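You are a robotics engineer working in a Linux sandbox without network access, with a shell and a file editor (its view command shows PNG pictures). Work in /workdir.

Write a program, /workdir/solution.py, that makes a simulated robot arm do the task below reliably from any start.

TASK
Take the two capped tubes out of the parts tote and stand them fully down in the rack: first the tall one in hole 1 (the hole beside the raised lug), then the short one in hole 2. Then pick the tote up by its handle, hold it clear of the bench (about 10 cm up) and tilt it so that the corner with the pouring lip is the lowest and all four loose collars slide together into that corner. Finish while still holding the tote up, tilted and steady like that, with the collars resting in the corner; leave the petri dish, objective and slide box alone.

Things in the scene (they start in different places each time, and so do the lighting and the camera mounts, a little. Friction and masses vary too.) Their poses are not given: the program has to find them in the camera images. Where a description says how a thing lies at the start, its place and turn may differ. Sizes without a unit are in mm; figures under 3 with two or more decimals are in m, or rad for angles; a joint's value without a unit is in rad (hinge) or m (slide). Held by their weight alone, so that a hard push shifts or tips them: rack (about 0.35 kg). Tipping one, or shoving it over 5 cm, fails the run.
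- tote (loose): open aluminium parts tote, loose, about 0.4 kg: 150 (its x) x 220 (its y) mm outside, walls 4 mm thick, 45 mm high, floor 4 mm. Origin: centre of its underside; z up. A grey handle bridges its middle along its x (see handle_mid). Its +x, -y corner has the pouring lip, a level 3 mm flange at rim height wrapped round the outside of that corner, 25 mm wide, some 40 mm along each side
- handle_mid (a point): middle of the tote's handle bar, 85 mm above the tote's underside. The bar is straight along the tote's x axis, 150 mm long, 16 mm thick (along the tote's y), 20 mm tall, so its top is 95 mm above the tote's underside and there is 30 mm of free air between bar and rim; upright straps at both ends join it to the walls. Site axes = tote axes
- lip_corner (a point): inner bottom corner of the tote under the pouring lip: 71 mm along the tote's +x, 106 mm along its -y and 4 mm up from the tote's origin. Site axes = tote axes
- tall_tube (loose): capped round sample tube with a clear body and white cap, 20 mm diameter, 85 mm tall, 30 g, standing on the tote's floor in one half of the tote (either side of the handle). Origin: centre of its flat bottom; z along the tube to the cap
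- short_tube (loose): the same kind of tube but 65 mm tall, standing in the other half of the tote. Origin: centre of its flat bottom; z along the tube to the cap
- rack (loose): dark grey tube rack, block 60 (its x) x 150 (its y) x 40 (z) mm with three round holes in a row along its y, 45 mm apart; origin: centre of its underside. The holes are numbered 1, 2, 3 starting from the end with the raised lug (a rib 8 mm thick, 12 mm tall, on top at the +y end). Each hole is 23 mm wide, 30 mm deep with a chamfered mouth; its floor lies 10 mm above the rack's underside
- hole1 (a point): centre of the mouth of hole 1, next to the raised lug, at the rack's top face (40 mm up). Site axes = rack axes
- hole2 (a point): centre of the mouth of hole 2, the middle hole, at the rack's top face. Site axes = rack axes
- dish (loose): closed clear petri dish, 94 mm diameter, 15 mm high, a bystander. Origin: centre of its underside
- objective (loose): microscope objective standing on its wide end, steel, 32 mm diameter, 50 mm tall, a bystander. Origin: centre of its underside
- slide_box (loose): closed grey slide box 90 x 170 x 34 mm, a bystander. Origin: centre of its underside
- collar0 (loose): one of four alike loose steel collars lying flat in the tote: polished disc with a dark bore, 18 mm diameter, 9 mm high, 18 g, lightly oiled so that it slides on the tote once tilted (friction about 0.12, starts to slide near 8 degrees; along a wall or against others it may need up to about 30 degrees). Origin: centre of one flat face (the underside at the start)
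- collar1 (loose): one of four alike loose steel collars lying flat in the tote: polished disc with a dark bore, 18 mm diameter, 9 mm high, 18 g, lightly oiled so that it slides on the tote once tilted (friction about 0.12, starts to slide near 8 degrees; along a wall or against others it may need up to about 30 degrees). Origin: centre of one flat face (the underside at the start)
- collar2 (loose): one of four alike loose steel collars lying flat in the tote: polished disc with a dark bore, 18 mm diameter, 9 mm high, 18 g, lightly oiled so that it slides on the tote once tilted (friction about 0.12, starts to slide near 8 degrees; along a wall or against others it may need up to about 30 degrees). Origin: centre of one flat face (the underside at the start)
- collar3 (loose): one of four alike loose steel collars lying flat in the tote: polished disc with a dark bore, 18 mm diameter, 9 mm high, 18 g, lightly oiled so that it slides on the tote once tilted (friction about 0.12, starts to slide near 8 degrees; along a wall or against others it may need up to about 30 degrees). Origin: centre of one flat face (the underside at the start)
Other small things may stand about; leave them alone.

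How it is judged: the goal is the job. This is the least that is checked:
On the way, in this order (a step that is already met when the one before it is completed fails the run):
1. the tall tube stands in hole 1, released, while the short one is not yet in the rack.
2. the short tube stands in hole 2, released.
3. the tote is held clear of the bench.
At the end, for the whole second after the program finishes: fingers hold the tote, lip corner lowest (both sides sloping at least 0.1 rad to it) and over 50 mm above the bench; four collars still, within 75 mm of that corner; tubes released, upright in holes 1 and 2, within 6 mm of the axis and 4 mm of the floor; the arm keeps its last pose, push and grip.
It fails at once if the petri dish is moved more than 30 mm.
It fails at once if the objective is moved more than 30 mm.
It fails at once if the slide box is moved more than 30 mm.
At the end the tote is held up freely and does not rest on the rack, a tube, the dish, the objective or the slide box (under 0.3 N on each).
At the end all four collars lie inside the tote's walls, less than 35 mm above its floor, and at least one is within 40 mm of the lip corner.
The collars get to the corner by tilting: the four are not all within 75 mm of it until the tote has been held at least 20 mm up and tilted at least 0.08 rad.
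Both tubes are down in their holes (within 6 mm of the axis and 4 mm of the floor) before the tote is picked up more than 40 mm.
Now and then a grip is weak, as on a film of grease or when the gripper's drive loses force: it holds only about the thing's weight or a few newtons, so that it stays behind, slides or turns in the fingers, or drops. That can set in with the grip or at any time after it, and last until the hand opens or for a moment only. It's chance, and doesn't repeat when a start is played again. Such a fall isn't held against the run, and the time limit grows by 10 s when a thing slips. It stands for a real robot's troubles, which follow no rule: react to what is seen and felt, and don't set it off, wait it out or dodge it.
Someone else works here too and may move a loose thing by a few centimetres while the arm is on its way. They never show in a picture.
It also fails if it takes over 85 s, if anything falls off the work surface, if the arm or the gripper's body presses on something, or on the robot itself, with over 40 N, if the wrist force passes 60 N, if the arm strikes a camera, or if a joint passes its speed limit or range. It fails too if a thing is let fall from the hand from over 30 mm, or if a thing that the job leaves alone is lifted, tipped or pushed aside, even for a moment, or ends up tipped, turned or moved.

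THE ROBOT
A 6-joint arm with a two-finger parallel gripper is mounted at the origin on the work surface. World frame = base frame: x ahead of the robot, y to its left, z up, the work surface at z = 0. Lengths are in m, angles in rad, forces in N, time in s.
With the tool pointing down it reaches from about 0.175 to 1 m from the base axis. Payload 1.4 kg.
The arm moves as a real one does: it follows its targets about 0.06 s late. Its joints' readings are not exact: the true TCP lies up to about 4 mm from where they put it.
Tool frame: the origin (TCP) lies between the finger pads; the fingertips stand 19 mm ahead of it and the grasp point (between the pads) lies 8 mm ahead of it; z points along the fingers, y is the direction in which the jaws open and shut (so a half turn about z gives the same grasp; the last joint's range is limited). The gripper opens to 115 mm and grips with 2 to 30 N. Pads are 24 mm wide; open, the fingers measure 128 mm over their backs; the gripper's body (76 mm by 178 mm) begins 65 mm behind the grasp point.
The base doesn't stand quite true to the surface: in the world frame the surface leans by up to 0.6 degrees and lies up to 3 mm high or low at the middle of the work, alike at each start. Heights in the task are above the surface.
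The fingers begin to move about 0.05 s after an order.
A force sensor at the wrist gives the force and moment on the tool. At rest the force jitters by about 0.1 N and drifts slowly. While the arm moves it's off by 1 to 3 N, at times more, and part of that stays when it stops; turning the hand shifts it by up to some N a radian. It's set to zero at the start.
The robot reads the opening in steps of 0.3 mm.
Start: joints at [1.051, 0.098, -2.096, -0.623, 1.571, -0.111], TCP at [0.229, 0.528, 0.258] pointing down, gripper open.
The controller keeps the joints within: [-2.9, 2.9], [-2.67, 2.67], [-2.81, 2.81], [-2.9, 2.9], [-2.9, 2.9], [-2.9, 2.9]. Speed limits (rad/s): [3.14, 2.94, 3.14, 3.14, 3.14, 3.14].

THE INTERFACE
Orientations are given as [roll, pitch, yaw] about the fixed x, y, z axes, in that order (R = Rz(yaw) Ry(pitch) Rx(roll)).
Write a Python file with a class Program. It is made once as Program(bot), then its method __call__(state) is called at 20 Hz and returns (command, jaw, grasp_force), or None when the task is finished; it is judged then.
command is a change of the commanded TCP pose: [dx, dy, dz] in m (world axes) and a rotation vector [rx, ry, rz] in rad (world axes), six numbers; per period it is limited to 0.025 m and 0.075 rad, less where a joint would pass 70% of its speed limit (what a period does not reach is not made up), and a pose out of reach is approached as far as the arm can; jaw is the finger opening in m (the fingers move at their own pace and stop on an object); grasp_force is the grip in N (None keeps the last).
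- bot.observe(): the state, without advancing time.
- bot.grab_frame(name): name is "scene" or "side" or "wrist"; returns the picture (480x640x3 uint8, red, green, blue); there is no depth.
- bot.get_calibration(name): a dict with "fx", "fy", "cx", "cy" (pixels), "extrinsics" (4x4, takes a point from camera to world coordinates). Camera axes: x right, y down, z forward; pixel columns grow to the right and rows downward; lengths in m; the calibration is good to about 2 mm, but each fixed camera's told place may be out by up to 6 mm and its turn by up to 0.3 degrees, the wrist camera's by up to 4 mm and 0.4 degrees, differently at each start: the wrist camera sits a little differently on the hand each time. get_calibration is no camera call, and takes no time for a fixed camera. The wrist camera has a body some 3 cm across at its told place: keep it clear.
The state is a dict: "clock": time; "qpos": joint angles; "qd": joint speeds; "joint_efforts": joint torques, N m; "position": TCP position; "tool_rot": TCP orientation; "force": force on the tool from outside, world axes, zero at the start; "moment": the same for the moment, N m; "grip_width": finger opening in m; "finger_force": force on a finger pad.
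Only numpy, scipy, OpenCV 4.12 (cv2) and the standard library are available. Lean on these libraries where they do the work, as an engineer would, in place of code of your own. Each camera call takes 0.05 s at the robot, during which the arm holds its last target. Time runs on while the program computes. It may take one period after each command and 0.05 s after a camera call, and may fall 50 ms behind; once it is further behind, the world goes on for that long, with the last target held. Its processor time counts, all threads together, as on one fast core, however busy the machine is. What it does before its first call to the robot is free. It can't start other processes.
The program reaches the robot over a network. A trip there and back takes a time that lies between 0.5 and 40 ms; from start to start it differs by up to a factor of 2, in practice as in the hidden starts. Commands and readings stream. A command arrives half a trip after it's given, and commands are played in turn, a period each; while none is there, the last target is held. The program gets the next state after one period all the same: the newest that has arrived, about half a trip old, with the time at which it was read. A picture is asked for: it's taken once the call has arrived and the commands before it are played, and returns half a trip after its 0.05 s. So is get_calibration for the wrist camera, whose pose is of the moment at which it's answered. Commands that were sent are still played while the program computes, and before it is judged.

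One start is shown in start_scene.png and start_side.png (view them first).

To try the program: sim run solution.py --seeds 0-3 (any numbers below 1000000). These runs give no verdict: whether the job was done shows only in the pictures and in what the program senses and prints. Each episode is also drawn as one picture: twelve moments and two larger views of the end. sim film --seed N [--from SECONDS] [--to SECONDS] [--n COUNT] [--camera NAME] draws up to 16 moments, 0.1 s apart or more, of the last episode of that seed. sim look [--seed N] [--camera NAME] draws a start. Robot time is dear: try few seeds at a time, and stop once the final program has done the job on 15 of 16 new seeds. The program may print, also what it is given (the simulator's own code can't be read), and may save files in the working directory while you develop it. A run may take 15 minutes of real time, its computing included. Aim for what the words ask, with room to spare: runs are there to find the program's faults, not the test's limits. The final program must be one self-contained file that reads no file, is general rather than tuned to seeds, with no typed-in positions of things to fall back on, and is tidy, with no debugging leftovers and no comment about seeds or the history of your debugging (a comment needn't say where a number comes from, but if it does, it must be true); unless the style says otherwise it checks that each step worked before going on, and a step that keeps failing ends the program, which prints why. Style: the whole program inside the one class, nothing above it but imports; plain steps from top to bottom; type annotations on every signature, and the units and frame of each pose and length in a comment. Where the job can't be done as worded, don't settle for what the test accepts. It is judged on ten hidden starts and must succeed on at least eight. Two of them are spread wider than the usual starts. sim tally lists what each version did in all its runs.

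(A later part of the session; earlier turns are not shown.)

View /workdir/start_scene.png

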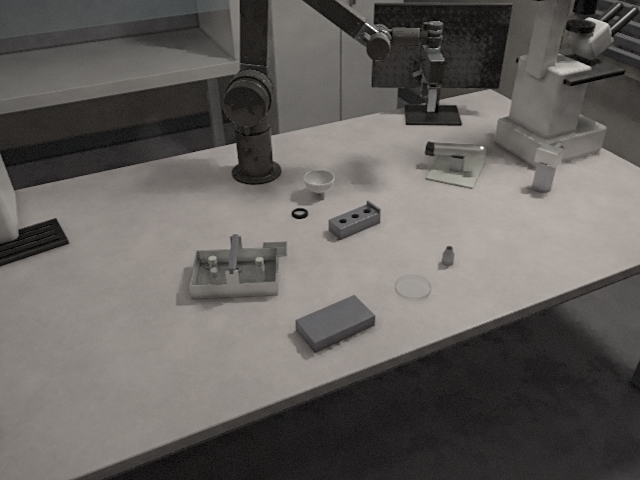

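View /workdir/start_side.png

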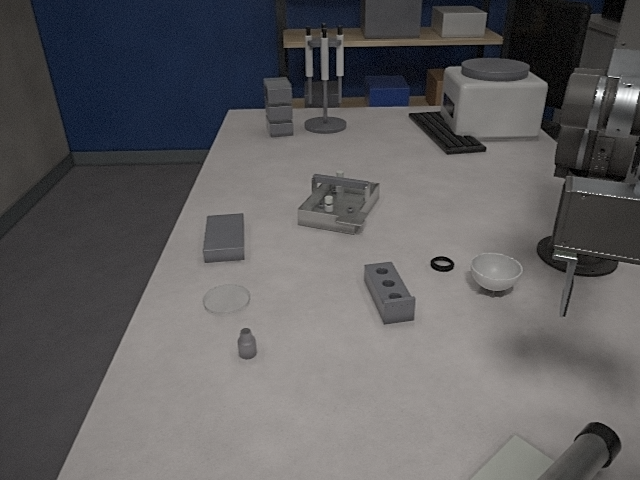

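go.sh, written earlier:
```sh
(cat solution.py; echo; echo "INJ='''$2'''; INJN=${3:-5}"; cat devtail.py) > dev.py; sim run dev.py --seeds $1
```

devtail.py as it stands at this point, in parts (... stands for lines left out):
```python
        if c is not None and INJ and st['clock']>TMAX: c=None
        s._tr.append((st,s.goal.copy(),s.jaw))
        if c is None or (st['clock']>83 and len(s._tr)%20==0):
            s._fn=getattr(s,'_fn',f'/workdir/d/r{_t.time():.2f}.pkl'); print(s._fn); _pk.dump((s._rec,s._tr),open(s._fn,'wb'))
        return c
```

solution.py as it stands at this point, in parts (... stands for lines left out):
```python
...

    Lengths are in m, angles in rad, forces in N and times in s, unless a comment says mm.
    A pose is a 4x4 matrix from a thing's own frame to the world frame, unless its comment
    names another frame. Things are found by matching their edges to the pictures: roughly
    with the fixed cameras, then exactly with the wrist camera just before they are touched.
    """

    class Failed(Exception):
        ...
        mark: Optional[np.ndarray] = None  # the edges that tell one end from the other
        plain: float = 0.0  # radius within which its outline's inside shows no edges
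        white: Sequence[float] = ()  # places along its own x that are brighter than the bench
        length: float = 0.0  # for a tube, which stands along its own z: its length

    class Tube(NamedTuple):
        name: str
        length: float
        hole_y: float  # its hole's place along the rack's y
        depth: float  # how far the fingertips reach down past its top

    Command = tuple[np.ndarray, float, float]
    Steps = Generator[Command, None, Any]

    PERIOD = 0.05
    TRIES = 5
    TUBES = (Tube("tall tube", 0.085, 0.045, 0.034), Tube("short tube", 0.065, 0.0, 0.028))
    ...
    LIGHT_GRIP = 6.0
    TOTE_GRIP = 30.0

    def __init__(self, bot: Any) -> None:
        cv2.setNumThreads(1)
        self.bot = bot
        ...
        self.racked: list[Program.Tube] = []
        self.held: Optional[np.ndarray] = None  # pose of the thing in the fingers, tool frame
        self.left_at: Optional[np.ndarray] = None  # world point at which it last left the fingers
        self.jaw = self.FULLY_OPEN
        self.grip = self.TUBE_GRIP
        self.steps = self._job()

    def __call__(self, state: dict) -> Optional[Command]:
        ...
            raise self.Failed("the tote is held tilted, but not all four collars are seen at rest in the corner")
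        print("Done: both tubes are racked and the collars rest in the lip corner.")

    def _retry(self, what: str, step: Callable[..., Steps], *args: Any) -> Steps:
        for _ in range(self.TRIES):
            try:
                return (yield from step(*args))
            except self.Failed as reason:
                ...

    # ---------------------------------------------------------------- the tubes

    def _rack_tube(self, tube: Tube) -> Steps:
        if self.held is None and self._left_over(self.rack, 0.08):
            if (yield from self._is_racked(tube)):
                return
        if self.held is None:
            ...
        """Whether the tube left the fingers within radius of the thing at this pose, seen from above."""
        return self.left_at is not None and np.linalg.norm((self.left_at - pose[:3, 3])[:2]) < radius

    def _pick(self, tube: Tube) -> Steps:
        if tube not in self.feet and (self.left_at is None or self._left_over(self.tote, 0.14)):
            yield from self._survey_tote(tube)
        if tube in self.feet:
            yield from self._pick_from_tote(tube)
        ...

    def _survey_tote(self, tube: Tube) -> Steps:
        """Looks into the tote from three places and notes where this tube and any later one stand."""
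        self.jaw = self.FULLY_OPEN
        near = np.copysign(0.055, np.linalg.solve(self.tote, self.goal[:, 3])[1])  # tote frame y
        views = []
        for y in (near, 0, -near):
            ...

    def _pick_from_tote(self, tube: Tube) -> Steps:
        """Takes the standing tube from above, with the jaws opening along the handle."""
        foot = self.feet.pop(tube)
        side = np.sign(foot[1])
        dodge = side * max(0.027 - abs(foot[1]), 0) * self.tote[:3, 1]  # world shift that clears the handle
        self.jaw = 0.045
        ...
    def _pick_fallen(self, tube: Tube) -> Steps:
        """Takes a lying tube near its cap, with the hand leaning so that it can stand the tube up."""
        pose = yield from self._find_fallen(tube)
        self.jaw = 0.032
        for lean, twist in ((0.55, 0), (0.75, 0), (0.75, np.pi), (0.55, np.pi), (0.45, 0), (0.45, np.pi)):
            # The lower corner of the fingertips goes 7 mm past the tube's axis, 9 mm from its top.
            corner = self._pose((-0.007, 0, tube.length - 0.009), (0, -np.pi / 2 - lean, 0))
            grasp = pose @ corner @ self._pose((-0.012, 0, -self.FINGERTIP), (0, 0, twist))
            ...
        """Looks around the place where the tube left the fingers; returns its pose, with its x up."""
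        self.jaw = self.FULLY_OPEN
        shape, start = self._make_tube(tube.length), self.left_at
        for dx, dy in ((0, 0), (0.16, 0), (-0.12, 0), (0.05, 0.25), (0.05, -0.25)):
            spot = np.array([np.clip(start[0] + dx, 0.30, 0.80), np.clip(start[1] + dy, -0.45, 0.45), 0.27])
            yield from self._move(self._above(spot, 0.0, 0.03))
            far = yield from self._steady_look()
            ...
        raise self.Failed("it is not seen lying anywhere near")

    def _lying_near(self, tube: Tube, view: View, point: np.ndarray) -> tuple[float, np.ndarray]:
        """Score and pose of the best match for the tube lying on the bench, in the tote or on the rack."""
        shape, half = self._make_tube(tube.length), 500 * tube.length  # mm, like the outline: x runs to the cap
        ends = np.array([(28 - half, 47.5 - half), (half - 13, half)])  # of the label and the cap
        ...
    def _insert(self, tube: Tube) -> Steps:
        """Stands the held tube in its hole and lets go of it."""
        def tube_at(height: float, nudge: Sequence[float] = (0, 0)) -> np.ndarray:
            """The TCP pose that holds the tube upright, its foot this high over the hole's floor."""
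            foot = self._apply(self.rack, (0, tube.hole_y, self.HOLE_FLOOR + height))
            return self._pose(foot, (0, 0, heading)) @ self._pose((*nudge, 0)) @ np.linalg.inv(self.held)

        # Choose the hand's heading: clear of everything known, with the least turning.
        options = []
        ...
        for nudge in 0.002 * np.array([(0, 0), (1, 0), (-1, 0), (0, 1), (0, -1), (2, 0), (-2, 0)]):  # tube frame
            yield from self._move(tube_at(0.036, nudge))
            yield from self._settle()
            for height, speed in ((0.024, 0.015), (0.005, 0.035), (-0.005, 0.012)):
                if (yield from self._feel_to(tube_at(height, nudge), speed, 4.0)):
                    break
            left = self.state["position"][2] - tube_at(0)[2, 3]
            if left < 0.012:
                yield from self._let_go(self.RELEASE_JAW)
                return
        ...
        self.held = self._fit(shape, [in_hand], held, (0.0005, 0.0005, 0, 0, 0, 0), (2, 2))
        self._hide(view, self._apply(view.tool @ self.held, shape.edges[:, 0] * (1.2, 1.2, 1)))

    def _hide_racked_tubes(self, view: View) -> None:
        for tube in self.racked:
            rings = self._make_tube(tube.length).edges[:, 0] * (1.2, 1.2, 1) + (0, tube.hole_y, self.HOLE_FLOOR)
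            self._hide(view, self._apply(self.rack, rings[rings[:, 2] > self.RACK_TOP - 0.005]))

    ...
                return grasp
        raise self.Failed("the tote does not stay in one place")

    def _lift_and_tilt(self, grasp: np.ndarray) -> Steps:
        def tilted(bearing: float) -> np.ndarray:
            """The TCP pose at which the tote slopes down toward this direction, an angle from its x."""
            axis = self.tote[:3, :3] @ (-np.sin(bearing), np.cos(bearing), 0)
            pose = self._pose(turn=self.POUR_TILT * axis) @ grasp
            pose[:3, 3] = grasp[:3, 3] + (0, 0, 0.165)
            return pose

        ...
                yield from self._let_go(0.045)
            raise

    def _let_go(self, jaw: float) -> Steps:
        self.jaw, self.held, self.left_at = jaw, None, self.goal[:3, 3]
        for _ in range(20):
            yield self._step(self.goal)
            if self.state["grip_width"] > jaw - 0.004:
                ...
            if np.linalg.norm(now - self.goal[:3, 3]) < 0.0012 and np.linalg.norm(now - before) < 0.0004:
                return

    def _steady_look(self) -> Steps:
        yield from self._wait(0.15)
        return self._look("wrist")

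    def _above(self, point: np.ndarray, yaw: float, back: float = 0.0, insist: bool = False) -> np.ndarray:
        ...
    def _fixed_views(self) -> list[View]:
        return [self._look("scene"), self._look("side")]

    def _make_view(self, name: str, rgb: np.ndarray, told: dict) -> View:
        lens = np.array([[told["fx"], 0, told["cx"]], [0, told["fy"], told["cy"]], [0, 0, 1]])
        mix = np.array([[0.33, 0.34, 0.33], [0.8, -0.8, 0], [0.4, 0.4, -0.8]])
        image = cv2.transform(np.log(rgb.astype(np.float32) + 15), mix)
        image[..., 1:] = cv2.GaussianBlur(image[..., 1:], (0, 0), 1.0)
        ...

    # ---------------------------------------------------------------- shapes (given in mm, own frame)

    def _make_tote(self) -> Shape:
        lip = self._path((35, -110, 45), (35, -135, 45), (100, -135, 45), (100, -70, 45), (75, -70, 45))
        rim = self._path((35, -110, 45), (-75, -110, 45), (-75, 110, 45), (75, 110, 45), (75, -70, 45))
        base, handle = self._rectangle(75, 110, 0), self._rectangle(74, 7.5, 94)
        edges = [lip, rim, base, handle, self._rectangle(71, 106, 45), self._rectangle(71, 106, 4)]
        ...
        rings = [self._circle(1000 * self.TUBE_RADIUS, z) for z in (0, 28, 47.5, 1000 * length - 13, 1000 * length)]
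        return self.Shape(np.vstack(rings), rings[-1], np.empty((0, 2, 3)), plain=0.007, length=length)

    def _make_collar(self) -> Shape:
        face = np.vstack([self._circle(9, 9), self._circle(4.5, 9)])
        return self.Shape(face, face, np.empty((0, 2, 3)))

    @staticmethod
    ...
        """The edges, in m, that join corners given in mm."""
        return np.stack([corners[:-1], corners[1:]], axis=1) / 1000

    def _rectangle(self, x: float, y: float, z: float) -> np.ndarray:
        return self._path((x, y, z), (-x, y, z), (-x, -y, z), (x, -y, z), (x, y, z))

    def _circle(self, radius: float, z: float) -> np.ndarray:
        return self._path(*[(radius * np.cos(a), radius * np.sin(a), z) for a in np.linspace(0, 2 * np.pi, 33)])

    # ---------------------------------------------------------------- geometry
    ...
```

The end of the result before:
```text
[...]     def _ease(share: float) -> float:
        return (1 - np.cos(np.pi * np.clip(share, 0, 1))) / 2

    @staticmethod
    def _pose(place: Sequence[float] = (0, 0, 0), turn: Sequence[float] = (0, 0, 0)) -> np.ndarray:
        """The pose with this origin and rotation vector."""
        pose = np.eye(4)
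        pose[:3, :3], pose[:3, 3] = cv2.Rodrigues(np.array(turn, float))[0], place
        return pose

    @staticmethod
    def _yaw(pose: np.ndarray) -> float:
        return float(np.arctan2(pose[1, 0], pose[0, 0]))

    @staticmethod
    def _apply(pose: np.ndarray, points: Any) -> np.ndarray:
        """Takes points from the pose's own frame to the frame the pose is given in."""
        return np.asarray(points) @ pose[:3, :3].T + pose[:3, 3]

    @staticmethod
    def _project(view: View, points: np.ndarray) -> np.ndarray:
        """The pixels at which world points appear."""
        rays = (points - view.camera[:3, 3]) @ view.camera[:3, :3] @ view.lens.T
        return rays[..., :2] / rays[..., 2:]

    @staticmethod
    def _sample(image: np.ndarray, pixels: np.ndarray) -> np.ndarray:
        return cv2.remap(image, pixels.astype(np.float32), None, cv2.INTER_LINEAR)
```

```bash
cd /workdir; python3 - <<'E'
s=open('solution.py').read()
def rep(a,b):
    global s
    assert s.count(a)==1,(s.count(a),a); s=s.replace(a,b)
rep('''    names another frame. Things are found by matching their edges to the pictures: roughly
    with the fixed cameras, then exactly with the wrist camera just before they are touched.
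''','''    names another frame; a point passed to _apply(pose, point) is in that pose's own frame.
    Things are found by matching their edges to the pictures: roughly with the fixed cameras,
    then exactly with the wrist camera just before they are touched. Scores and supports
    are shares of a thing's edges that a picture shows, from 0 to 1.
''')
rep("        length: float\n        hole_y: float  # its hole's place along the rack's y\n        depth: float  # how far the fingertips reach down past its top","        length: float  # m, along its own z\n        hole_y: float  # m, its hole's place along the rack's y\n        depth: float  # m, how far the fingertips reach down past its top")
rep("Command = tuple[np.ndarray, float, float]","Command = tuple[np.ndarray, float, float]  # TCP change (m, rad; world axes), jaw (m), grip (N)")
i=s.index("    PERIOD = 0.05");j=s.index("    def __init__")
s=s[:i]+'''    PERIOD = 0.05  # s
    TRIES = 5
    TUBES = (Tube("tall tube", 0.085, 0.045, 0.034), Tube("short tube", 0.065, 0.0, 0.028))
    TUBE_RADIUS = 0.0098  # m, as it looks: the cap is a polygon
    TOTE_FLOOR = 0.004  # m, tote frame z
    HANDLE_MID = np.array([0.0, 0.0, 0.085])  # m, tote frame
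    LIP_CORNER = np.array([0.071, -0.106, 0.004])  # m, tote frame
    RACK_TOP = 0.040  # m, rack frame z
    HOLE_FLOOR = 0.010  # m, rack frame z
    FINGERTIP = 0.019  # m, tool frame z
    TRAVEL_Z = 0.20  # m, world z of the TCP at which a carried tube clears the tote and rack
    POUR_TILT = 0.60  # rad from level
    FULLY_OPEN = 0.115  # m between the pads
    RELEASE_JAW = 0.036  # m between the pads
    TUBE_GRIP = 15.0  # N
    LIGHT_GRIP = 6.0  # N
    TOTE_GRIP = 30.0  # N

'''+s[j:]
rep("        self.jaw = self.FULLY_OPEN\n        self.grip = self.TUBE_GRIP\n        self.steps","        self.jaw = self.FULLY_OPEN  # m, opening that is ordered now\n        self.grip = self.TUBE_GRIP  # N, force that is ordered now\n        self.steps")
rep('''*args: Any) -> Steps:
''','''*args: Any) -> Steps:
        """Runs a step until it works, going up to travelling height after each failure."""
''')
rep('''    def _rack_tube(self, tube: Tube) -> Steps:
''','''    def _rack_tube(self, tube: Tube) -> Steps:
        """Gets the tube into its hole from wherever it is: in the tote, in the hand or dropped."""
''')
rep('''    def _pick(self, tube: Tube) -> Steps:
''','''    def _pick(self, tube: Tube) -> Steps:
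        """Takes the tube from where it stands in the tote, or else from where it fell."""
''')
rep("        foot = self.feet.pop(tube)\n","        foot = self.feet.pop(tube)  # tote frame\n")
rep("        self.jaw = 0.032\n","        self.jaw = 0.032\n        # lean: from upright toward the cap; twist: about the tool's z, which puts the camera low or high.\n")
rep("9 mm from its top.","9 mm from its top (tube frame).")
rep("(0.05, 0.25), (0.05, -0.25)):\n","(0.05, 0.25), (0.05, -0.25)):  # world axes\n")
rep('''        """Score and pose of the best match for the tube lying on the bench, in the tote or on the rack."""''','''        """Score and pose of the best match for the tube lying near a world point, or on top of the rack."""''')
rep('''its foot this high over the hole's floor."""''','''its foot this high over the hole's floor.

            nudge shifts it along the tube's own x and y.
            """''')
rep("            left = self.state[\"position\"][2] - tube_at(0)[2, 3]\n","            left = self.state[\"position\"][2] - tube_at(0)[2, 3]  # height of the foot over the hole's floor\n")
rep("(0.005, 0.035), (-0.005, 0.012)):","(0.005, 0.035), (-0.005, 0.012)):  # slow at mouth and floor")
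rep('''    def _hide_racked_tubes(self, view: View) -> None:
''','''    def _hide_racked_tubes(self, view: View) -> None:
        """Masks the tubes that stand in the rack out of the picture."""
''')
rep('''    def _lift_and_tilt(self, grasp: np.ndarray) -> Steps:
''','''    def _lift_and_tilt(self, grasp: np.ndarray) -> Steps:
        """Raises the tote from the TCP pose grasp and tilts it; returns whether the collars rest in the corner."""
''')
rep("grasp[:3, 3] + (0, 0, 0.165)","grasp[:3, 3] + (0, 0, 0.165)  # world axes; the lowest corner stays about 0.11 up")
rep('''    def _let_go(self, jaw: float) -> Steps:
''','''    def _let_go(self, jaw: float) -> Steps:
        """Opens the fingers to this width and waits for them."""
''')
rep('''    def _steady_look(self) -> Steps:
''','''    def _steady_look(self) -> Steps:
        """Lets the arm come to rest, then returns a wrist view."""
''')
rep('''told: dict) -> View:
''','''told: dict) -> View:
        """Prepares a picture for matching; a wrist view gets the measured mount and a mask of the hand."""
''')
rep('''    def _make_collar(self) -> Shape:
''','''    def _make_collar(self) -> Shape:
        """Its top face: the rim and the bore."""
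''')
rep('''    def _make_tote(self) -> Shape:
''','''    def _make_tote(self) -> Shape:
        """Its solids: floor, handle bar, four walls, two straps and the two wings of the lip."""
''')
rep('''z: float) -> np.ndarray:
        return self._path((x, y, z)''','''z: float) -> np.ndarray:
        """A level rectangle about the z axis; half sides and height in mm."""
        return self._path((x, y, z)''')
rep('''z: float) -> np.ndarray:
        return self._path(*[''','''z: float) -> np.ndarray:
        """A level circle about the z axis; radius and height in mm."""
        return self._path(*[''')
open('solution.py','w').write(s)
d=open('devtail.py').read()
d=d.replace("    def _make_view(","""    def _refine(s,sh,v,g):
        r=super()._refine(sh,v,g); s._log.append(('T' if sh is s.tote_shape else 'R')+'%.2f'%r[0]); return r
    def _standing_at(s,t,v,f):
        r=super()._standing_at(t,v,f); s._log.append('S'+('-' if r is None else str(((r[:2,3]-f[:2])*1e3).round(1)))); return r
    def _collars_in_corner(s,v):
        r=super()._collars_in_corner(v); T=s._tool()@np.linalg.inv(v.tool)
        print('collars',np.linalg.norm(r-s.LIP_CORNER,axis=1).round(3),'slopes',T[2,:2].round(2),'corner z',s._apply(T,s.LIP_CORNER)[2].round(3),'cam x',v.camera[0,3].round(2)); return r
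    def _feel_to(s,e,sp,l):
        r=yield from super()._feel_to(e,sp,l)
        if r: s._log.append('touch@%.1f(v%.3f)'%(1e3*(s.state['position'][2]-e[2,3]),sp))
        return r
    def _make_view(""").replace("print(s._fn);","print(s._fn,*s._log);")
open('devtail.py','w').write(d)
E
sed -n 285,560p solution.py; awk 'length>120' solution.py | wc -l; sh go.sh 100-107 > o.txt; grep -v drawn o.txt
```

```text
        if self._holds_straight():  # a leaning hand hides the rack from here
            near = self._look("wrist")
            self._measure_held_tube(tube, near)
            self._hide_racked_tubes(near)
            support, rack = self._refine(self.rack_shape, near, self.rack)
            if support < 0.3 or self._fits_better_nearby(self.rack_shape, near, rack):
                raise self.Failed("the rack is no longer where it was seen")
            self.rack = self._fit(self.rack_shape, [far, near], rack, (0.002, 0.002, 0.002, 0, 0, 0.02), (4, 3, 2))

        # A light grip lets the chamfer swing the tube in. If it still sticks, try a little to each side.
        self.grip = self.LIGHT_GRIP
        for nudge in 0.002 * np.array([(0, 0), (1, 0), (-1, 0), (0, 1), (0, -1), (2, 0), (-2, 0)]):  # tube frame
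            yield from self._move(tube_at(0.036, nudge))
            yield from self._settle()
            for height, speed in ((0.024, 0.015), (0.005, 0.035), (-0.005, 0.012)):  # slow at mouth and floor
                if (yield from self._feel_to(tube_at(height, nudge), speed, 4.0)):
                    break
            left = self.state["position"][2] - tube_at(0)[2, 3]  # height of the foot over the hole's floor
            if left < 0.012:
                yield from self._let_go(self.RELEASE_JAW)
                return
        raise self.Failed("it does not go into the hole")

    def _holds_straight(self) -> bool:
        """Whether the held tube points along the fingers."""
        return self.held[2, 2] < -0.9

    def _measure_held_tube(self, tube: Tube, view: View) -> None:
        """Sees how far the tube has slid or turned between the pads, and masks it out of the picture."""
        shape, in_hand = self._make_tube(tube.length), self._seen_from(view.tool, view)
        depths = range(-2, 5) if self._holds_straight() else [0]
        score, held = self._match(shape, in_hand, [self.held], self._shifts(np.arange(-4, 4.1, 0.5), [0], depths))
        turned = [self._pose(turn=(0, turn, 0)) @ self.held for turn in np.arange(-0.12, 0.13, 0.04)]
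        slipped = self._match(shape, in_hand, turned, self._shifts(range(-4, 5), [0], range(-12, 30, 2)))
        if slipped[0] > score + 0.15:
            held = slipped[1]
        self.held = self._fit(shape, [in_hand], held, (0.0005, 0.0005, 0, 0, 0, 0), (2, 2))
        self._hide(view, self._apply(view.tool @ self.held, shape.edges[:, 0] * (1.2, 1.2, 1)))

    def _hide_racked_tubes(self, view: View) -> None:
        """Masks the tubes that stand in the rack out of the picture."""
        for tube in self.racked:
            rings = self._make_tube(tube.length).edges[:, 0] * (1.2, 1.2, 1) + (0, tube.hole_y, self.HOLE_FLOOR)
            self._hide(view, self._apply(self.rack, rings[rings[:, 2] > self.RACK_TOP - 0.005]))

    def _is_racked(self, tube: Tube) -> Steps:
        """Looks whether the tube stands fully down in its hole."""
        self.jaw = max(self.jaw, self.RELEASE_JAW)
        yield from self._rise(0.15)
        hole = self._apply(self.rack, (0, tube.hole_y, self.HOLE_FLOOR))
        if np.linalg.norm(self.goal[:2, 3] - hole[:2]) > 0.01 or self.goal[2, 2] > -0.98:
            yield from self._move(self._above(np.r_[hole[:2], 0.15], self._yaw(self.goal)))
        self.jaw = 0.06
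        view = yield from self._steady_look()
        return self._standing_at(tube, view, hole) is not None

    def _standing_at(self, tube: Tube, view: View, foot: np.ndarray) -> Optional[np.ndarray]:
        """The tube's exact pose if it stands within a few mm of the world point foot."""
        shape, near = self._make_tube(tube.length), np.arange(-4, 4.1, 0.5)
        shape = shape._replace(edges=shape.edges[shape.edges[:, 0, 2] > 0.04])
        score, pose = self._match(shape, view, [self._pose(foot)], self._shifts(near, near, [0]))
        pose = self._fit(shape, [view], pose, (0.001, 0.001, 0, 0, 0, 0), (2, 2))
        return pose if score > 0.28 and not self._fits_better_nearby(shape, view, pose) else None

    # ---------------------------------------------------------------- the tote

    def _pour(self) -> Steps:
        """Lifts and tilts the tote; returns whether the collars came to rest in the lip corner."""
        grasp = yield from self._take_tote()
        return (yield from self._carry(self._lift_and_tilt(grasp), grasp))

    def _take_tote(self) -> Steps:
        """Grips the middle of the handle, if it can with the camera on the lip's side; returns the TCP pose."""
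        self.jaw = 0.055
        for attempt in range(3):
            over = self._apply(self.tote, (0, 0, 0.14))
            yield from self._move(self._above(over, self._yaw(self.tote), insist=attempt == 0), from_above=True)
            yield from self._settle()
            view = self._look("wrist")
            self._locate_tote(view)
            self.tote = self._right_way_round(self.tote_shape, view, self.tote)
            if np.linalg.norm(self._apply(self.tote, (0, 0, 0.14)) - over) < 0.008:
                grasp = self._above(self._apply(self.tote, self.HANDLE_MID - (0, 0, 0.003)), self._yaw(self.tote))
                yield from self._descend(grasp)
                yield from self._take(self.tote, 0.016, self.TOTE_GRIP)
                return grasp
        raise self.Failed("the tote does not stay in one place")

    def _lift_and_tilt(self, grasp: np.ndarray) -> Steps:
        """Raises the tote from the TCP pose grasp and tilts it; returns whether the collars rest in the corner."""
        def tilted(bearing: float) -> np.ndarray:
            """The TCP pose at which the tote slopes down toward this direction, an angle from its x."""
            axis = self.tote[:3, :3] @ (-np.sin(bearing), np.cos(bearing), 0)
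            pose = self._pose(turn=self.POUR_TILT * axis) @ grasp
            pose[:3, 3] = grasp[:3, 3] + (0, 0, 0.165)  # world axes; the lowest corner stays about 0.11 up
            return pose

        yield from self._move(self._pose((0, 0, 0.11)) @ grasp, 0.18)
        self._look_at_held_tote()
        for bearings in ([-0.785], [-1.2, -0.4, -0.785], [-0.3, -1.3, -0.785]):  # the later ones rock it
            for bearing in bearings:
                yield from self._move(tilted(bearing), 0.15, 0.5)
            before = None
            for _ in range(3):
                yield from self._wait(0.35)
                collars = self._collars_in_corner(self._look_at_held_tote())
                if len(collars) == 4 and before is not None and len(before) == 4:
                    if np.linalg.norm(collars[:, None] - before, axis=2).min(1).max() < 0.002:
                        return True
                before = collars
        return False

    def _look_at_held_tote(self) -> View:
        """Checks that the tote still sits in the fingers as it was taken; returns a view in its frame."""
        view = self._look("wrist")
        view = self._seen_from(view.tool, view)
        turned = [self._pose(turn=(0, turn, 0)) @ self.held for turn in np.arange(-0.3, 0.31, 0.02)]
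        held = self._match(self.tote_shape, view, turned, self._shifts((-2, 0, 2), (-1, 1), range(-2, 23, 3)))[1]
        held = self._fit(self.tote_shape, [view], held, (0.001, 0.001, 0.001, 0.005, 0.01, 0.005))
        slid, swung = (held - self.held)[2, 3], abs((held - self.held)[0, 2])  # along the tool's z, about its y
        if slid > 0.008 or swung > 0.1 or self._agreement(self.tote_shape, view, held) < 0.22:
            raise self.Failed("it has slid or turned in the fingers")
        return self._seen_from(held, view)

    def _collars_in_corner(self, view: View) -> np.ndarray:
        """The places of the collars near the lip corner; the view and the places are in the tote frame."""
        found = self._search(self.collar_shape, [view], (0.03, -0.065, self.TOTE_FLOOR), (0.035, 0.035), 0.0008, count=4)
        places = np.array([pose[:3, 3] for score, pose in found if score > 0.38]).reshape(-1, 3)
        return places[np.linalg.norm(places - self.LIP_CORNER, axis=1) < 0.070]

    # ---------------------------------------------------------------- gripping

    def _descend(self, grasp: np.ndarray) -> Steps:
        """Lines the open fingers up over the TCP pose grasp, then feels its way down to it."""
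        lined_up = grasp.copy()
        lined_up[2, 3] = self.goal[2, 3] - 0.005
        yield from self._move(lined_up)
        if (yield from self._feel_to(self._pose((0, 0, 0.006)) @ grasp, 0.05, 5.0)):
            raise self.Failed("the fingers met something on the way down")
        yield from self._feel_to(grasp, 0.015, 5.0)
        yield from self._settle()

    def _take(self, pose: np.ndarray, width: float, force: float) -> Steps:
        """Shuts the jaws on a thing of this width that is at this pose."""
        opening = self.jaw
        self.jaw, self.grip = 0.0, force
        yield from self._wait(0.25)
        for _ in range(15):
            before = self.state["grip_width"]
            yield from self._wait(0.1)
            if abs(self.state["grip_width"] - before) < 0.0005:
                break
        closed = self.state["grip_width"]
        if abs(closed - width) > 0.003:
            yield from self._let_go(opening)
            raise self.Failed(f"the jaws shut to {1000 * closed:.0f} mm instead of {1000 * width:.0f} mm")
        self.held = np.linalg.inv(self._tool()) @ pose

    def _carry(self, steps: Steps, grasp: np.ndarray) -> Steps:
        """Runs steps with a thing in the hand; if the grip fails, sets it back down at the TCP pose grasp."""
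        try:
            while self.state["finger_force"] > 0.4 * self.grip:
                yield next(steps)
            raise self.Failed("the grip has gone weak")
        except StopIteration as end:
            return end.value
        except self.Failed:
            if self.held is not None:
                yield from self._move(self._pose((0, 0, min(self.goal[2, 3] - grasp[2, 3], 0.035))) @ grasp, 0.2, 0.8)
                yield from self._feel_to(grasp, 0.03, 7.0)
                yield from self._let_go(0.045)
            raise

    def _let_go(self, jaw: float) -> Steps:
        """Opens the fingers to this width and waits for them."""
        self.jaw, self.held, self.left_at = jaw, None, self.goal[:3, 3]
        for _ in range(20):
            yield self._step(self.goal)
            if self.state["grip_width"] > jaw - 0.004:
                return

    # ---------------------------------------------------------------- moving

    def _step(self, goal: np.ndarray) -> Command:
        """The command that takes the TCP on to the pose goal; fails if the held thing is gone."""
        if self.held is not None and self.state["grip_width"] < 0.012:
            self.held, self.left_at = None, self.state["position"]
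            raise self.Failed("it slipped out of the fingers")
        turn = Rotation.from_matrix(goal[:3, :3] @ self.goal[:3, :3].T).as_rotvec()
        command = np.r_[goal[:3, 3] - self.goal[:3, 3], turn]
        self.goal = goal
        return command, self.jaw, self.grip

    def _wait(self, time: float) -> Steps:
        for _ in range(round(time / self.PERIOD)):
            yield self._step(self.goal)

    def _move(self, end: np.ndarray, speed: float = 0.48, turn_speed: float = 1.4, from_above: bool = False) -> Steps:
        """Goes smoothly to the TCP pose end; the speeds are peak values in m/s and rad/s.

        With from_above, the path keeps its height until it is nearly over the end.
        """
        start = self.goal
        distance = np.linalg.norm(end[:3, 3] - start[:3, 3])
        wrist = self._wrist(end) - self._wrist(start)
        swing = self._bearing(end[:3, 3]) - self._bearing(start[:3, 3])
        turn = np.linalg.norm(wrist + (0, 0, swing)) + min(abs(swing), np.linalg.norm(wrist[:2]))
        time = 1.65 * max(distance / speed, turn / turn_speed, abs(swing) / 1.5, np.abs(wrist).max() / 2.0)
        count = int(max(time, 0.3 + 1.8 * np.sqrt(distance)) / self.PERIOD) + 1
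        sinking = from_above and end[2, 3] < start[2, 3]
        span = min(count, 20)
        last = count + span // 3 if sinking else count
        for index in range(1, last + 1):
            pose = self._between(start, end, self._ease(index / count))
            if sinking:
                pose[2, 3] = end[2, 3] + (start[2, 3] - end[2, 3]) * self._ease((last - index) / span)
            yield self._step(pose)

    def _feel_to(self, end: np.ndarray, speed: float, limit: float) -> Steps:
        """Goes steadily to the TCP pose end; returns True if a force over limit stopped it."""
        start, rest = self.goal, self.state["force"]
        count = int(np.linalg.norm(end[:3, 3] - start[:3, 3]) / speed / self.PERIOD) + 1
        for index in range(1, count + 1):
            yield self._step(self._between(start, end, index / count))
            if np.linalg.norm(self.state["force"] - rest) > limit:
                yield self._step(self._pose((0, 0, 0.15 * speed)) @ self.goal)
                yield from self._wait(0.1)
                return True
        return False

    def _rise(self, height: float = TRAVEL_Z, watch: bool = True) -> Steps:
        """Goes straight up until the TCP is at least at this world z; unless watch, a drop does not end it."""
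        while self.goal[2, 3] < height - 0.001:
            try:
                yield from self._move(self._pose((0, 0, height - self.goal[2, 3])) @ self.goal, 0.25)
            except self.Failed:
                if watch:
                    raise

    def _settle(self) -> Steps:
        """Waits until the arm has caught up with its goal and stopped swinging."""
        for _ in range(20):
            before = self.state["position"]
            yield self._step(self.goal)
            now = self.state["position"]
            if np.linalg.norm(now - self.goal[:3, 3]) < 0.0012 and np.linalg.norm(now - before) < 0.0004:
                return

    def _steady_look(self) -> Steps:
        """Lets the arm come to rest, then returns a wrist view."""
        yield from self._wait(0.15)
        return self._look("wrist")

    def _above(self, point: np.ndarray, yaw: float, back: float = 0.0, insist: bool = False) -> np.ndarray:
        """A TCP pose pointing down at a world point, set back along the tool's x.

        Of the two equal grasps, yaw and yaw + pi, it takes one that leaves the last joint
        well inside its range: yaw if it is to insist, else the one that needs less turning.
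        """
        def cost(pose: np.ndarray) -> float:
            twist = self._wrist(pose)[2]
            turn = abs(twist - self._wrist(self.goal)[2])
            return turn + 100 * (abs(twist) > (2.65 if turn < 0.5 else 2.4))

        first, second = (self._pose(point, (0, 0, angle)) @ self._pose((-back, 0, 0), (np.pi, 0, 0))
                         for angle in (yaw, yaw + np.pi))
        return first if cost(first) <= cost(second) + 10 * insist else second

    def _can_reach(self, pose: np.ndarray, jaw: float, most_twist: float) -> bool:
        """Whether the wrist allows this TCP pose, and the arm can come down to it past the tote and rack."""
        pitch, _, twist = self._wrist(pose)
        plane = self._pose(self._apply(pose, (0, 0, -0.193)), (0, 0, self._bearing(pose[:3, 3])))
        joint4 = plane @ self._pose(turn=(0, pitch, 0)) @ self._pose((-0.168, 0, 0))  # sinks as the hand points outward
        if abs(twist) > most_twist or joint4[2, 3] < 0.105:
            return False
        half = 500 * jaw  # mm, as are the boxes of the fingers, body, camera and wrist, tool frame
1
seed 100: ran (60.29 s, 4.28 s of it while the program computed)
  peaks (forces smoothed over 0.04 s; joint_speed as a share of its limit): {'wrist_N': 6.14, 'joint_speed': 0.4}
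  printed:
    collars [0.027 0.044 0.012] slopes [-0.4  0.4] corner z 0.116 cam x -0.07
    collars [0.027 0.044 0.012] slopes [-0.4  0.4] corner z 0.116 cam x -0.07
    collars [0.027 0.044 0.012] slopes [-0.4  0.4] corner z 0.116 cam x -0.07
    collars [0.028 0.044 0.013] slopes [-0.39  0.4 ] corner z 0.116 cam x -0.07
    collars [0.027 0.044 0.012] slopes [-0.4  0.4] corner z 0.116 cam x -0.07
    collars [0.027 0.044 0.012] slopes [-0.4  0.4] corner z 0.116 cam x -0.07
    collars [0.027 0.044 0.012] slopes [-0.4  0.4] corner z 0.115 cam x -0.07
    collars [0.028 0.044 0.013] slopes [-0.39  0.4 ] corner z 0.116 cam x -0.07
    collars [0.028 0.044 0.012] slopes [-0.39  0.4 ] corner z 0.116 cam x -0.07
    Stopped: the tote is held tilted, but not all four collars are seen at rest in the corner
    /workdir/d/r1799216176.45.pkl R0.73 T0.62 T0.64 T0.62 S[-0.7  0.4] R0.62 R0.89 S[-0.8  1.6] S[-0.5  1. ] R0.68 R0.76 S[-1.   1.7] T0.67
seed 101: ran (46.94 s, 3.64 s of it while the program computed)
  peaks (forces smoothed over 0.04 s; joint_speed as a share of its limit): {'wrist_N': 7.69, 'joint_speed': 0.42}
  printed:
    collars [0.029 0.048 0.03  0.014] slopes [-0.4   0.39] corner z 0.117 cam x 0.07
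    collars [0.029 0.048 0.03  0.014] slopes [-0.4   0.39] corner z 0.117 cam x 0.07
    Done: both tubes are racked and the collars rest in the lip corner.
    /workdir/d/r1799216158.79.pkl R0.24 R0.59 T0.33 T0.42 T0.62 T0.59 S[-0.2  0.7] R0.66 R0.62 touch@5.9(v0.012) S[-0.2  0.5] S[-0.1  0.5] R0.57 R0.71 touch@4.4(v0.012) S[0.4 0.3] T0.52
seed 102: ran (62.44 s, 4.85 s of it while the program computed)
  peaks (forces smoothed over 0.04 s; joint_speed as a share of its limit): {'wrist_N': 7.04, 'joint_speed': 0.57}; upsets: ['rack was moved 26 mm at 3.0 s']
  printed:
    30.9 s, racking the short tube: the grip has gone weak
    collars [0.062 0.045 0.027 0.016] slopes [-0.4  0.4] corner z 0.119 cam x 0.07
    collars [0.062 0.045 0.027 0.016] slopes [-0.4  0.4] corner z 0.119 cam x 0.07
    Done: both tubes are racked and the collars rest in the lip corner.
    /workdir/d/r1799216171.03.pkl R0.28 R0.62 T0.23 T0.59 T0.49 T0.49 T0.59 S[0.8 1.8] R0.68 R0.66 touch@5.3(v0.015) touch@4.5(v0.012) S[-0.9  2.2] S[-0.3  1. ] T0.59 T0.47 T0.47 T0.60 S[-1.4 -0.4] R0.64 R0.72 touch@3.0(v0.012) S[0.9 0.3] T0.50 T0.51
seed 103: ran (46.85 s, 3.73 s of it while the program computed)
  peaks (forces smoothed over 0.04 s; joint_speed as a share of its limit): {'wrist_N': 8.56, 'joint_speed': 0.54}; upsets: ['rack was moved 18 mm at 2.9 s']
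  printed:
    collars [0.046 0.029 0.012 0.043] slopes [-0.41  0.4 ] corner z 0.116 cam x -0.07
    collars [0.046 0.028 0.013 0.043] slopes [-0.4  0.4] corner z 0.116 cam x -0.07
    Done: both tubes are racked and the collars rest in the lip corner.
    /workdir/d/r1799216162.34.pkl R0.29 R0.81 T0.31 T0.52 T0.61 T0.60 S[ 0.1 -0.1] R0.77 R0.49 touch@3.0(v0.012) S[-0.9  0.5] S[-0.4 -0.3] R0.65 R0.54 S[-1.3 -0.2] T0.61
seed 104: ran (63.43 s, 5.08 s of it while the program computed)
  peaks (forces smoothed over 0.04 s; joint_speed as a share of its limit): {'wrist_N': 8.19, 'joint_speed': 0.45}
  printed:
    collars [0.047 0.029 0.013] slopes [-0.4   0.39] corner z 0.117 cam x -0.07
    collars [0.047 0.03  0.013] slopes [-0.4   0.39] corner z 0.117 cam x -0.07
    collars [0.047 0.03  0.013] slopes [-0.4  0.4] corner z 0.117 cam x -0.07
    collars [0.03  0.047 0.013] slopes [-0.4  0.4] corner z 0.117 cam x -0.07
    collars [0.03  0.047 0.013] slopes [-0.4  0.4] corner z 0.117 cam x -0.07
    collars [0.047 0.03  0.013] slopes [-0.4  0.4] corner z 0.117 cam x -0.07
    collars [0.047 0.029 0.013] slopes [-0.4  0.4] corner z 0.117 cam x -0.07
    collars [0.03  0.047 0.013] slopes [-0.4  0.4] corner z 0.117 cam x -0.07
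    collars [0.047 0.029 0.013] slopes [-0.4  0.4] corner z 0.117 cam x -0.07
    Stopped: the tote is held tilted, but not all four collars are seen at rest in the corner
    /workdir/d/r1799216211.61.pkl R0.55 T0.34 T0.59 T0.53 T0.51 T0.51 S[0.8 1.3] R0.79 R0.63 touch@4.5(v0.012) S[-0.5  1. ] S[-0.9  1. ] R0.72 R0.88 S[-0.4 -2. ] T0.66
seed 105: ran (62.1 s, 5.28 s of it while the program computed)
  peaks (forces smoothed over 0.04 s; joint_speed as a share of its limit): {'wrist_N': 7.66, 'joint_speed': 0.4}; upsets: ['rack was moved 29 mm at 5.6 s']
  printed:
    collars [0.046 0.029 0.013] slopes [-0.4   0.39] corner z 0.116 cam x -0.07
    collars [0.046 0.029 0.013] slopes [-0.4   0.39] corner z 0.116 cam x -0.07
    collars [0.029 0.046 0.013] slopes [-0.4   0.39] corner z 0.116 cam x -0.07
    collars [0.046 0.029 0.013] slopes [-0.4   0.39] corner z 0.116 cam x -0.07
    collars [0.046 0.029 0.013] slopes [-0.4   0.39] corner z 0.116 cam x -0.07
    collars [0.029 0.046 0.013] slopes [-0.4   0.39] corner z 0.116 cam x -0.07
    collars [0.029 0.046 0.013] slopes [-0.4   0.39] corner z 0.116 cam x -0.07
    collars [0.046 0.029 0.013] slopes [-0.4   0.39] corner z 0.116 cam x -0.07
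    collars [0.046 0.029 0.013] slopes [-0.4   0.39] corner z 0.116 cam x -0.07
    Stopped: the tote is held tilted, but not all four collars are seen at rest in the corner
    /workdir/d/r1799216215.56.pkl R0.28 R0.65 T0.26 T0.58 T0.65 T0.73 S[-0.1  0.9] R0.23 R0.62 R0.79 touch@3.7(v0.012) S[-0.   1.9] S[-0.4 -0.4] R0.66 R0.90 touch@2.6(v0.012) S[0.5 2.2] T0.68
seed 106: ran (49.32 s, 3.98 s of it while the program computed)
  peaks (forces smoothed over 0.04 s; joint_speed as a share of its limit): {'wrist_N': 8.54, 'joint_speed': 0.41}
  printed:
    collars [0.028 0.046 0.029 0.011] slopes [-0.39  0.41] corner z 0.116 cam x 0.07
    collars [0.028 0.046 0.029 0.011] slopes [-0.39  0.41] corner z 0.116 cam x 0.07
    Done: both tubes are racked and the collars rest in the lip corner.
    /workdir/d/r1799216210.96.pkl R0.42 R0.78 T0.51 T0.62 T0.56 T0.49 T0.49 S[ 0.8 -1.4] R0.89 R0.87 touch@4.9(v0.012) S[0.4 1.1] S[ 1.  -0.9] R0.88 R0.80 touch@2.4(v0.012) S[1.  2.3] T0.57
seed 107: ran (51.08 s, 4.52 s of it while the program computed)
  peaks (forces smoothed over 0.04 s; joint_speed as a share of its limit): {'wrist_N': 7.77, 'joint_speed': 0.4}
  printed:
    collars [0.065 0.047 0.03  0.013] slopes [-0.39  0.4 ] corner z 0.116 cam x 0.07
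    collars [0.064 0.047 0.029 0.013] slopes [-0.39  0.4 ] corner z 0.116 cam x 0.07
    Done: both tubes are racked and the collars rest in the lip corner.
    /workdir/d/r1799216216.87.pkl R0.75 T0.46 T0.41 T0.46 T0.46 T0.49 T0.49 S[0.  0.2] R0.81 R0.60 touch@4.2(v0.012) S[-0.9  1.1] S[1.8 1.6] R0.84 R0.82 touch@2.5(v0.012) S[-0.7  1.9] T0.48 T0.48
8 run
```

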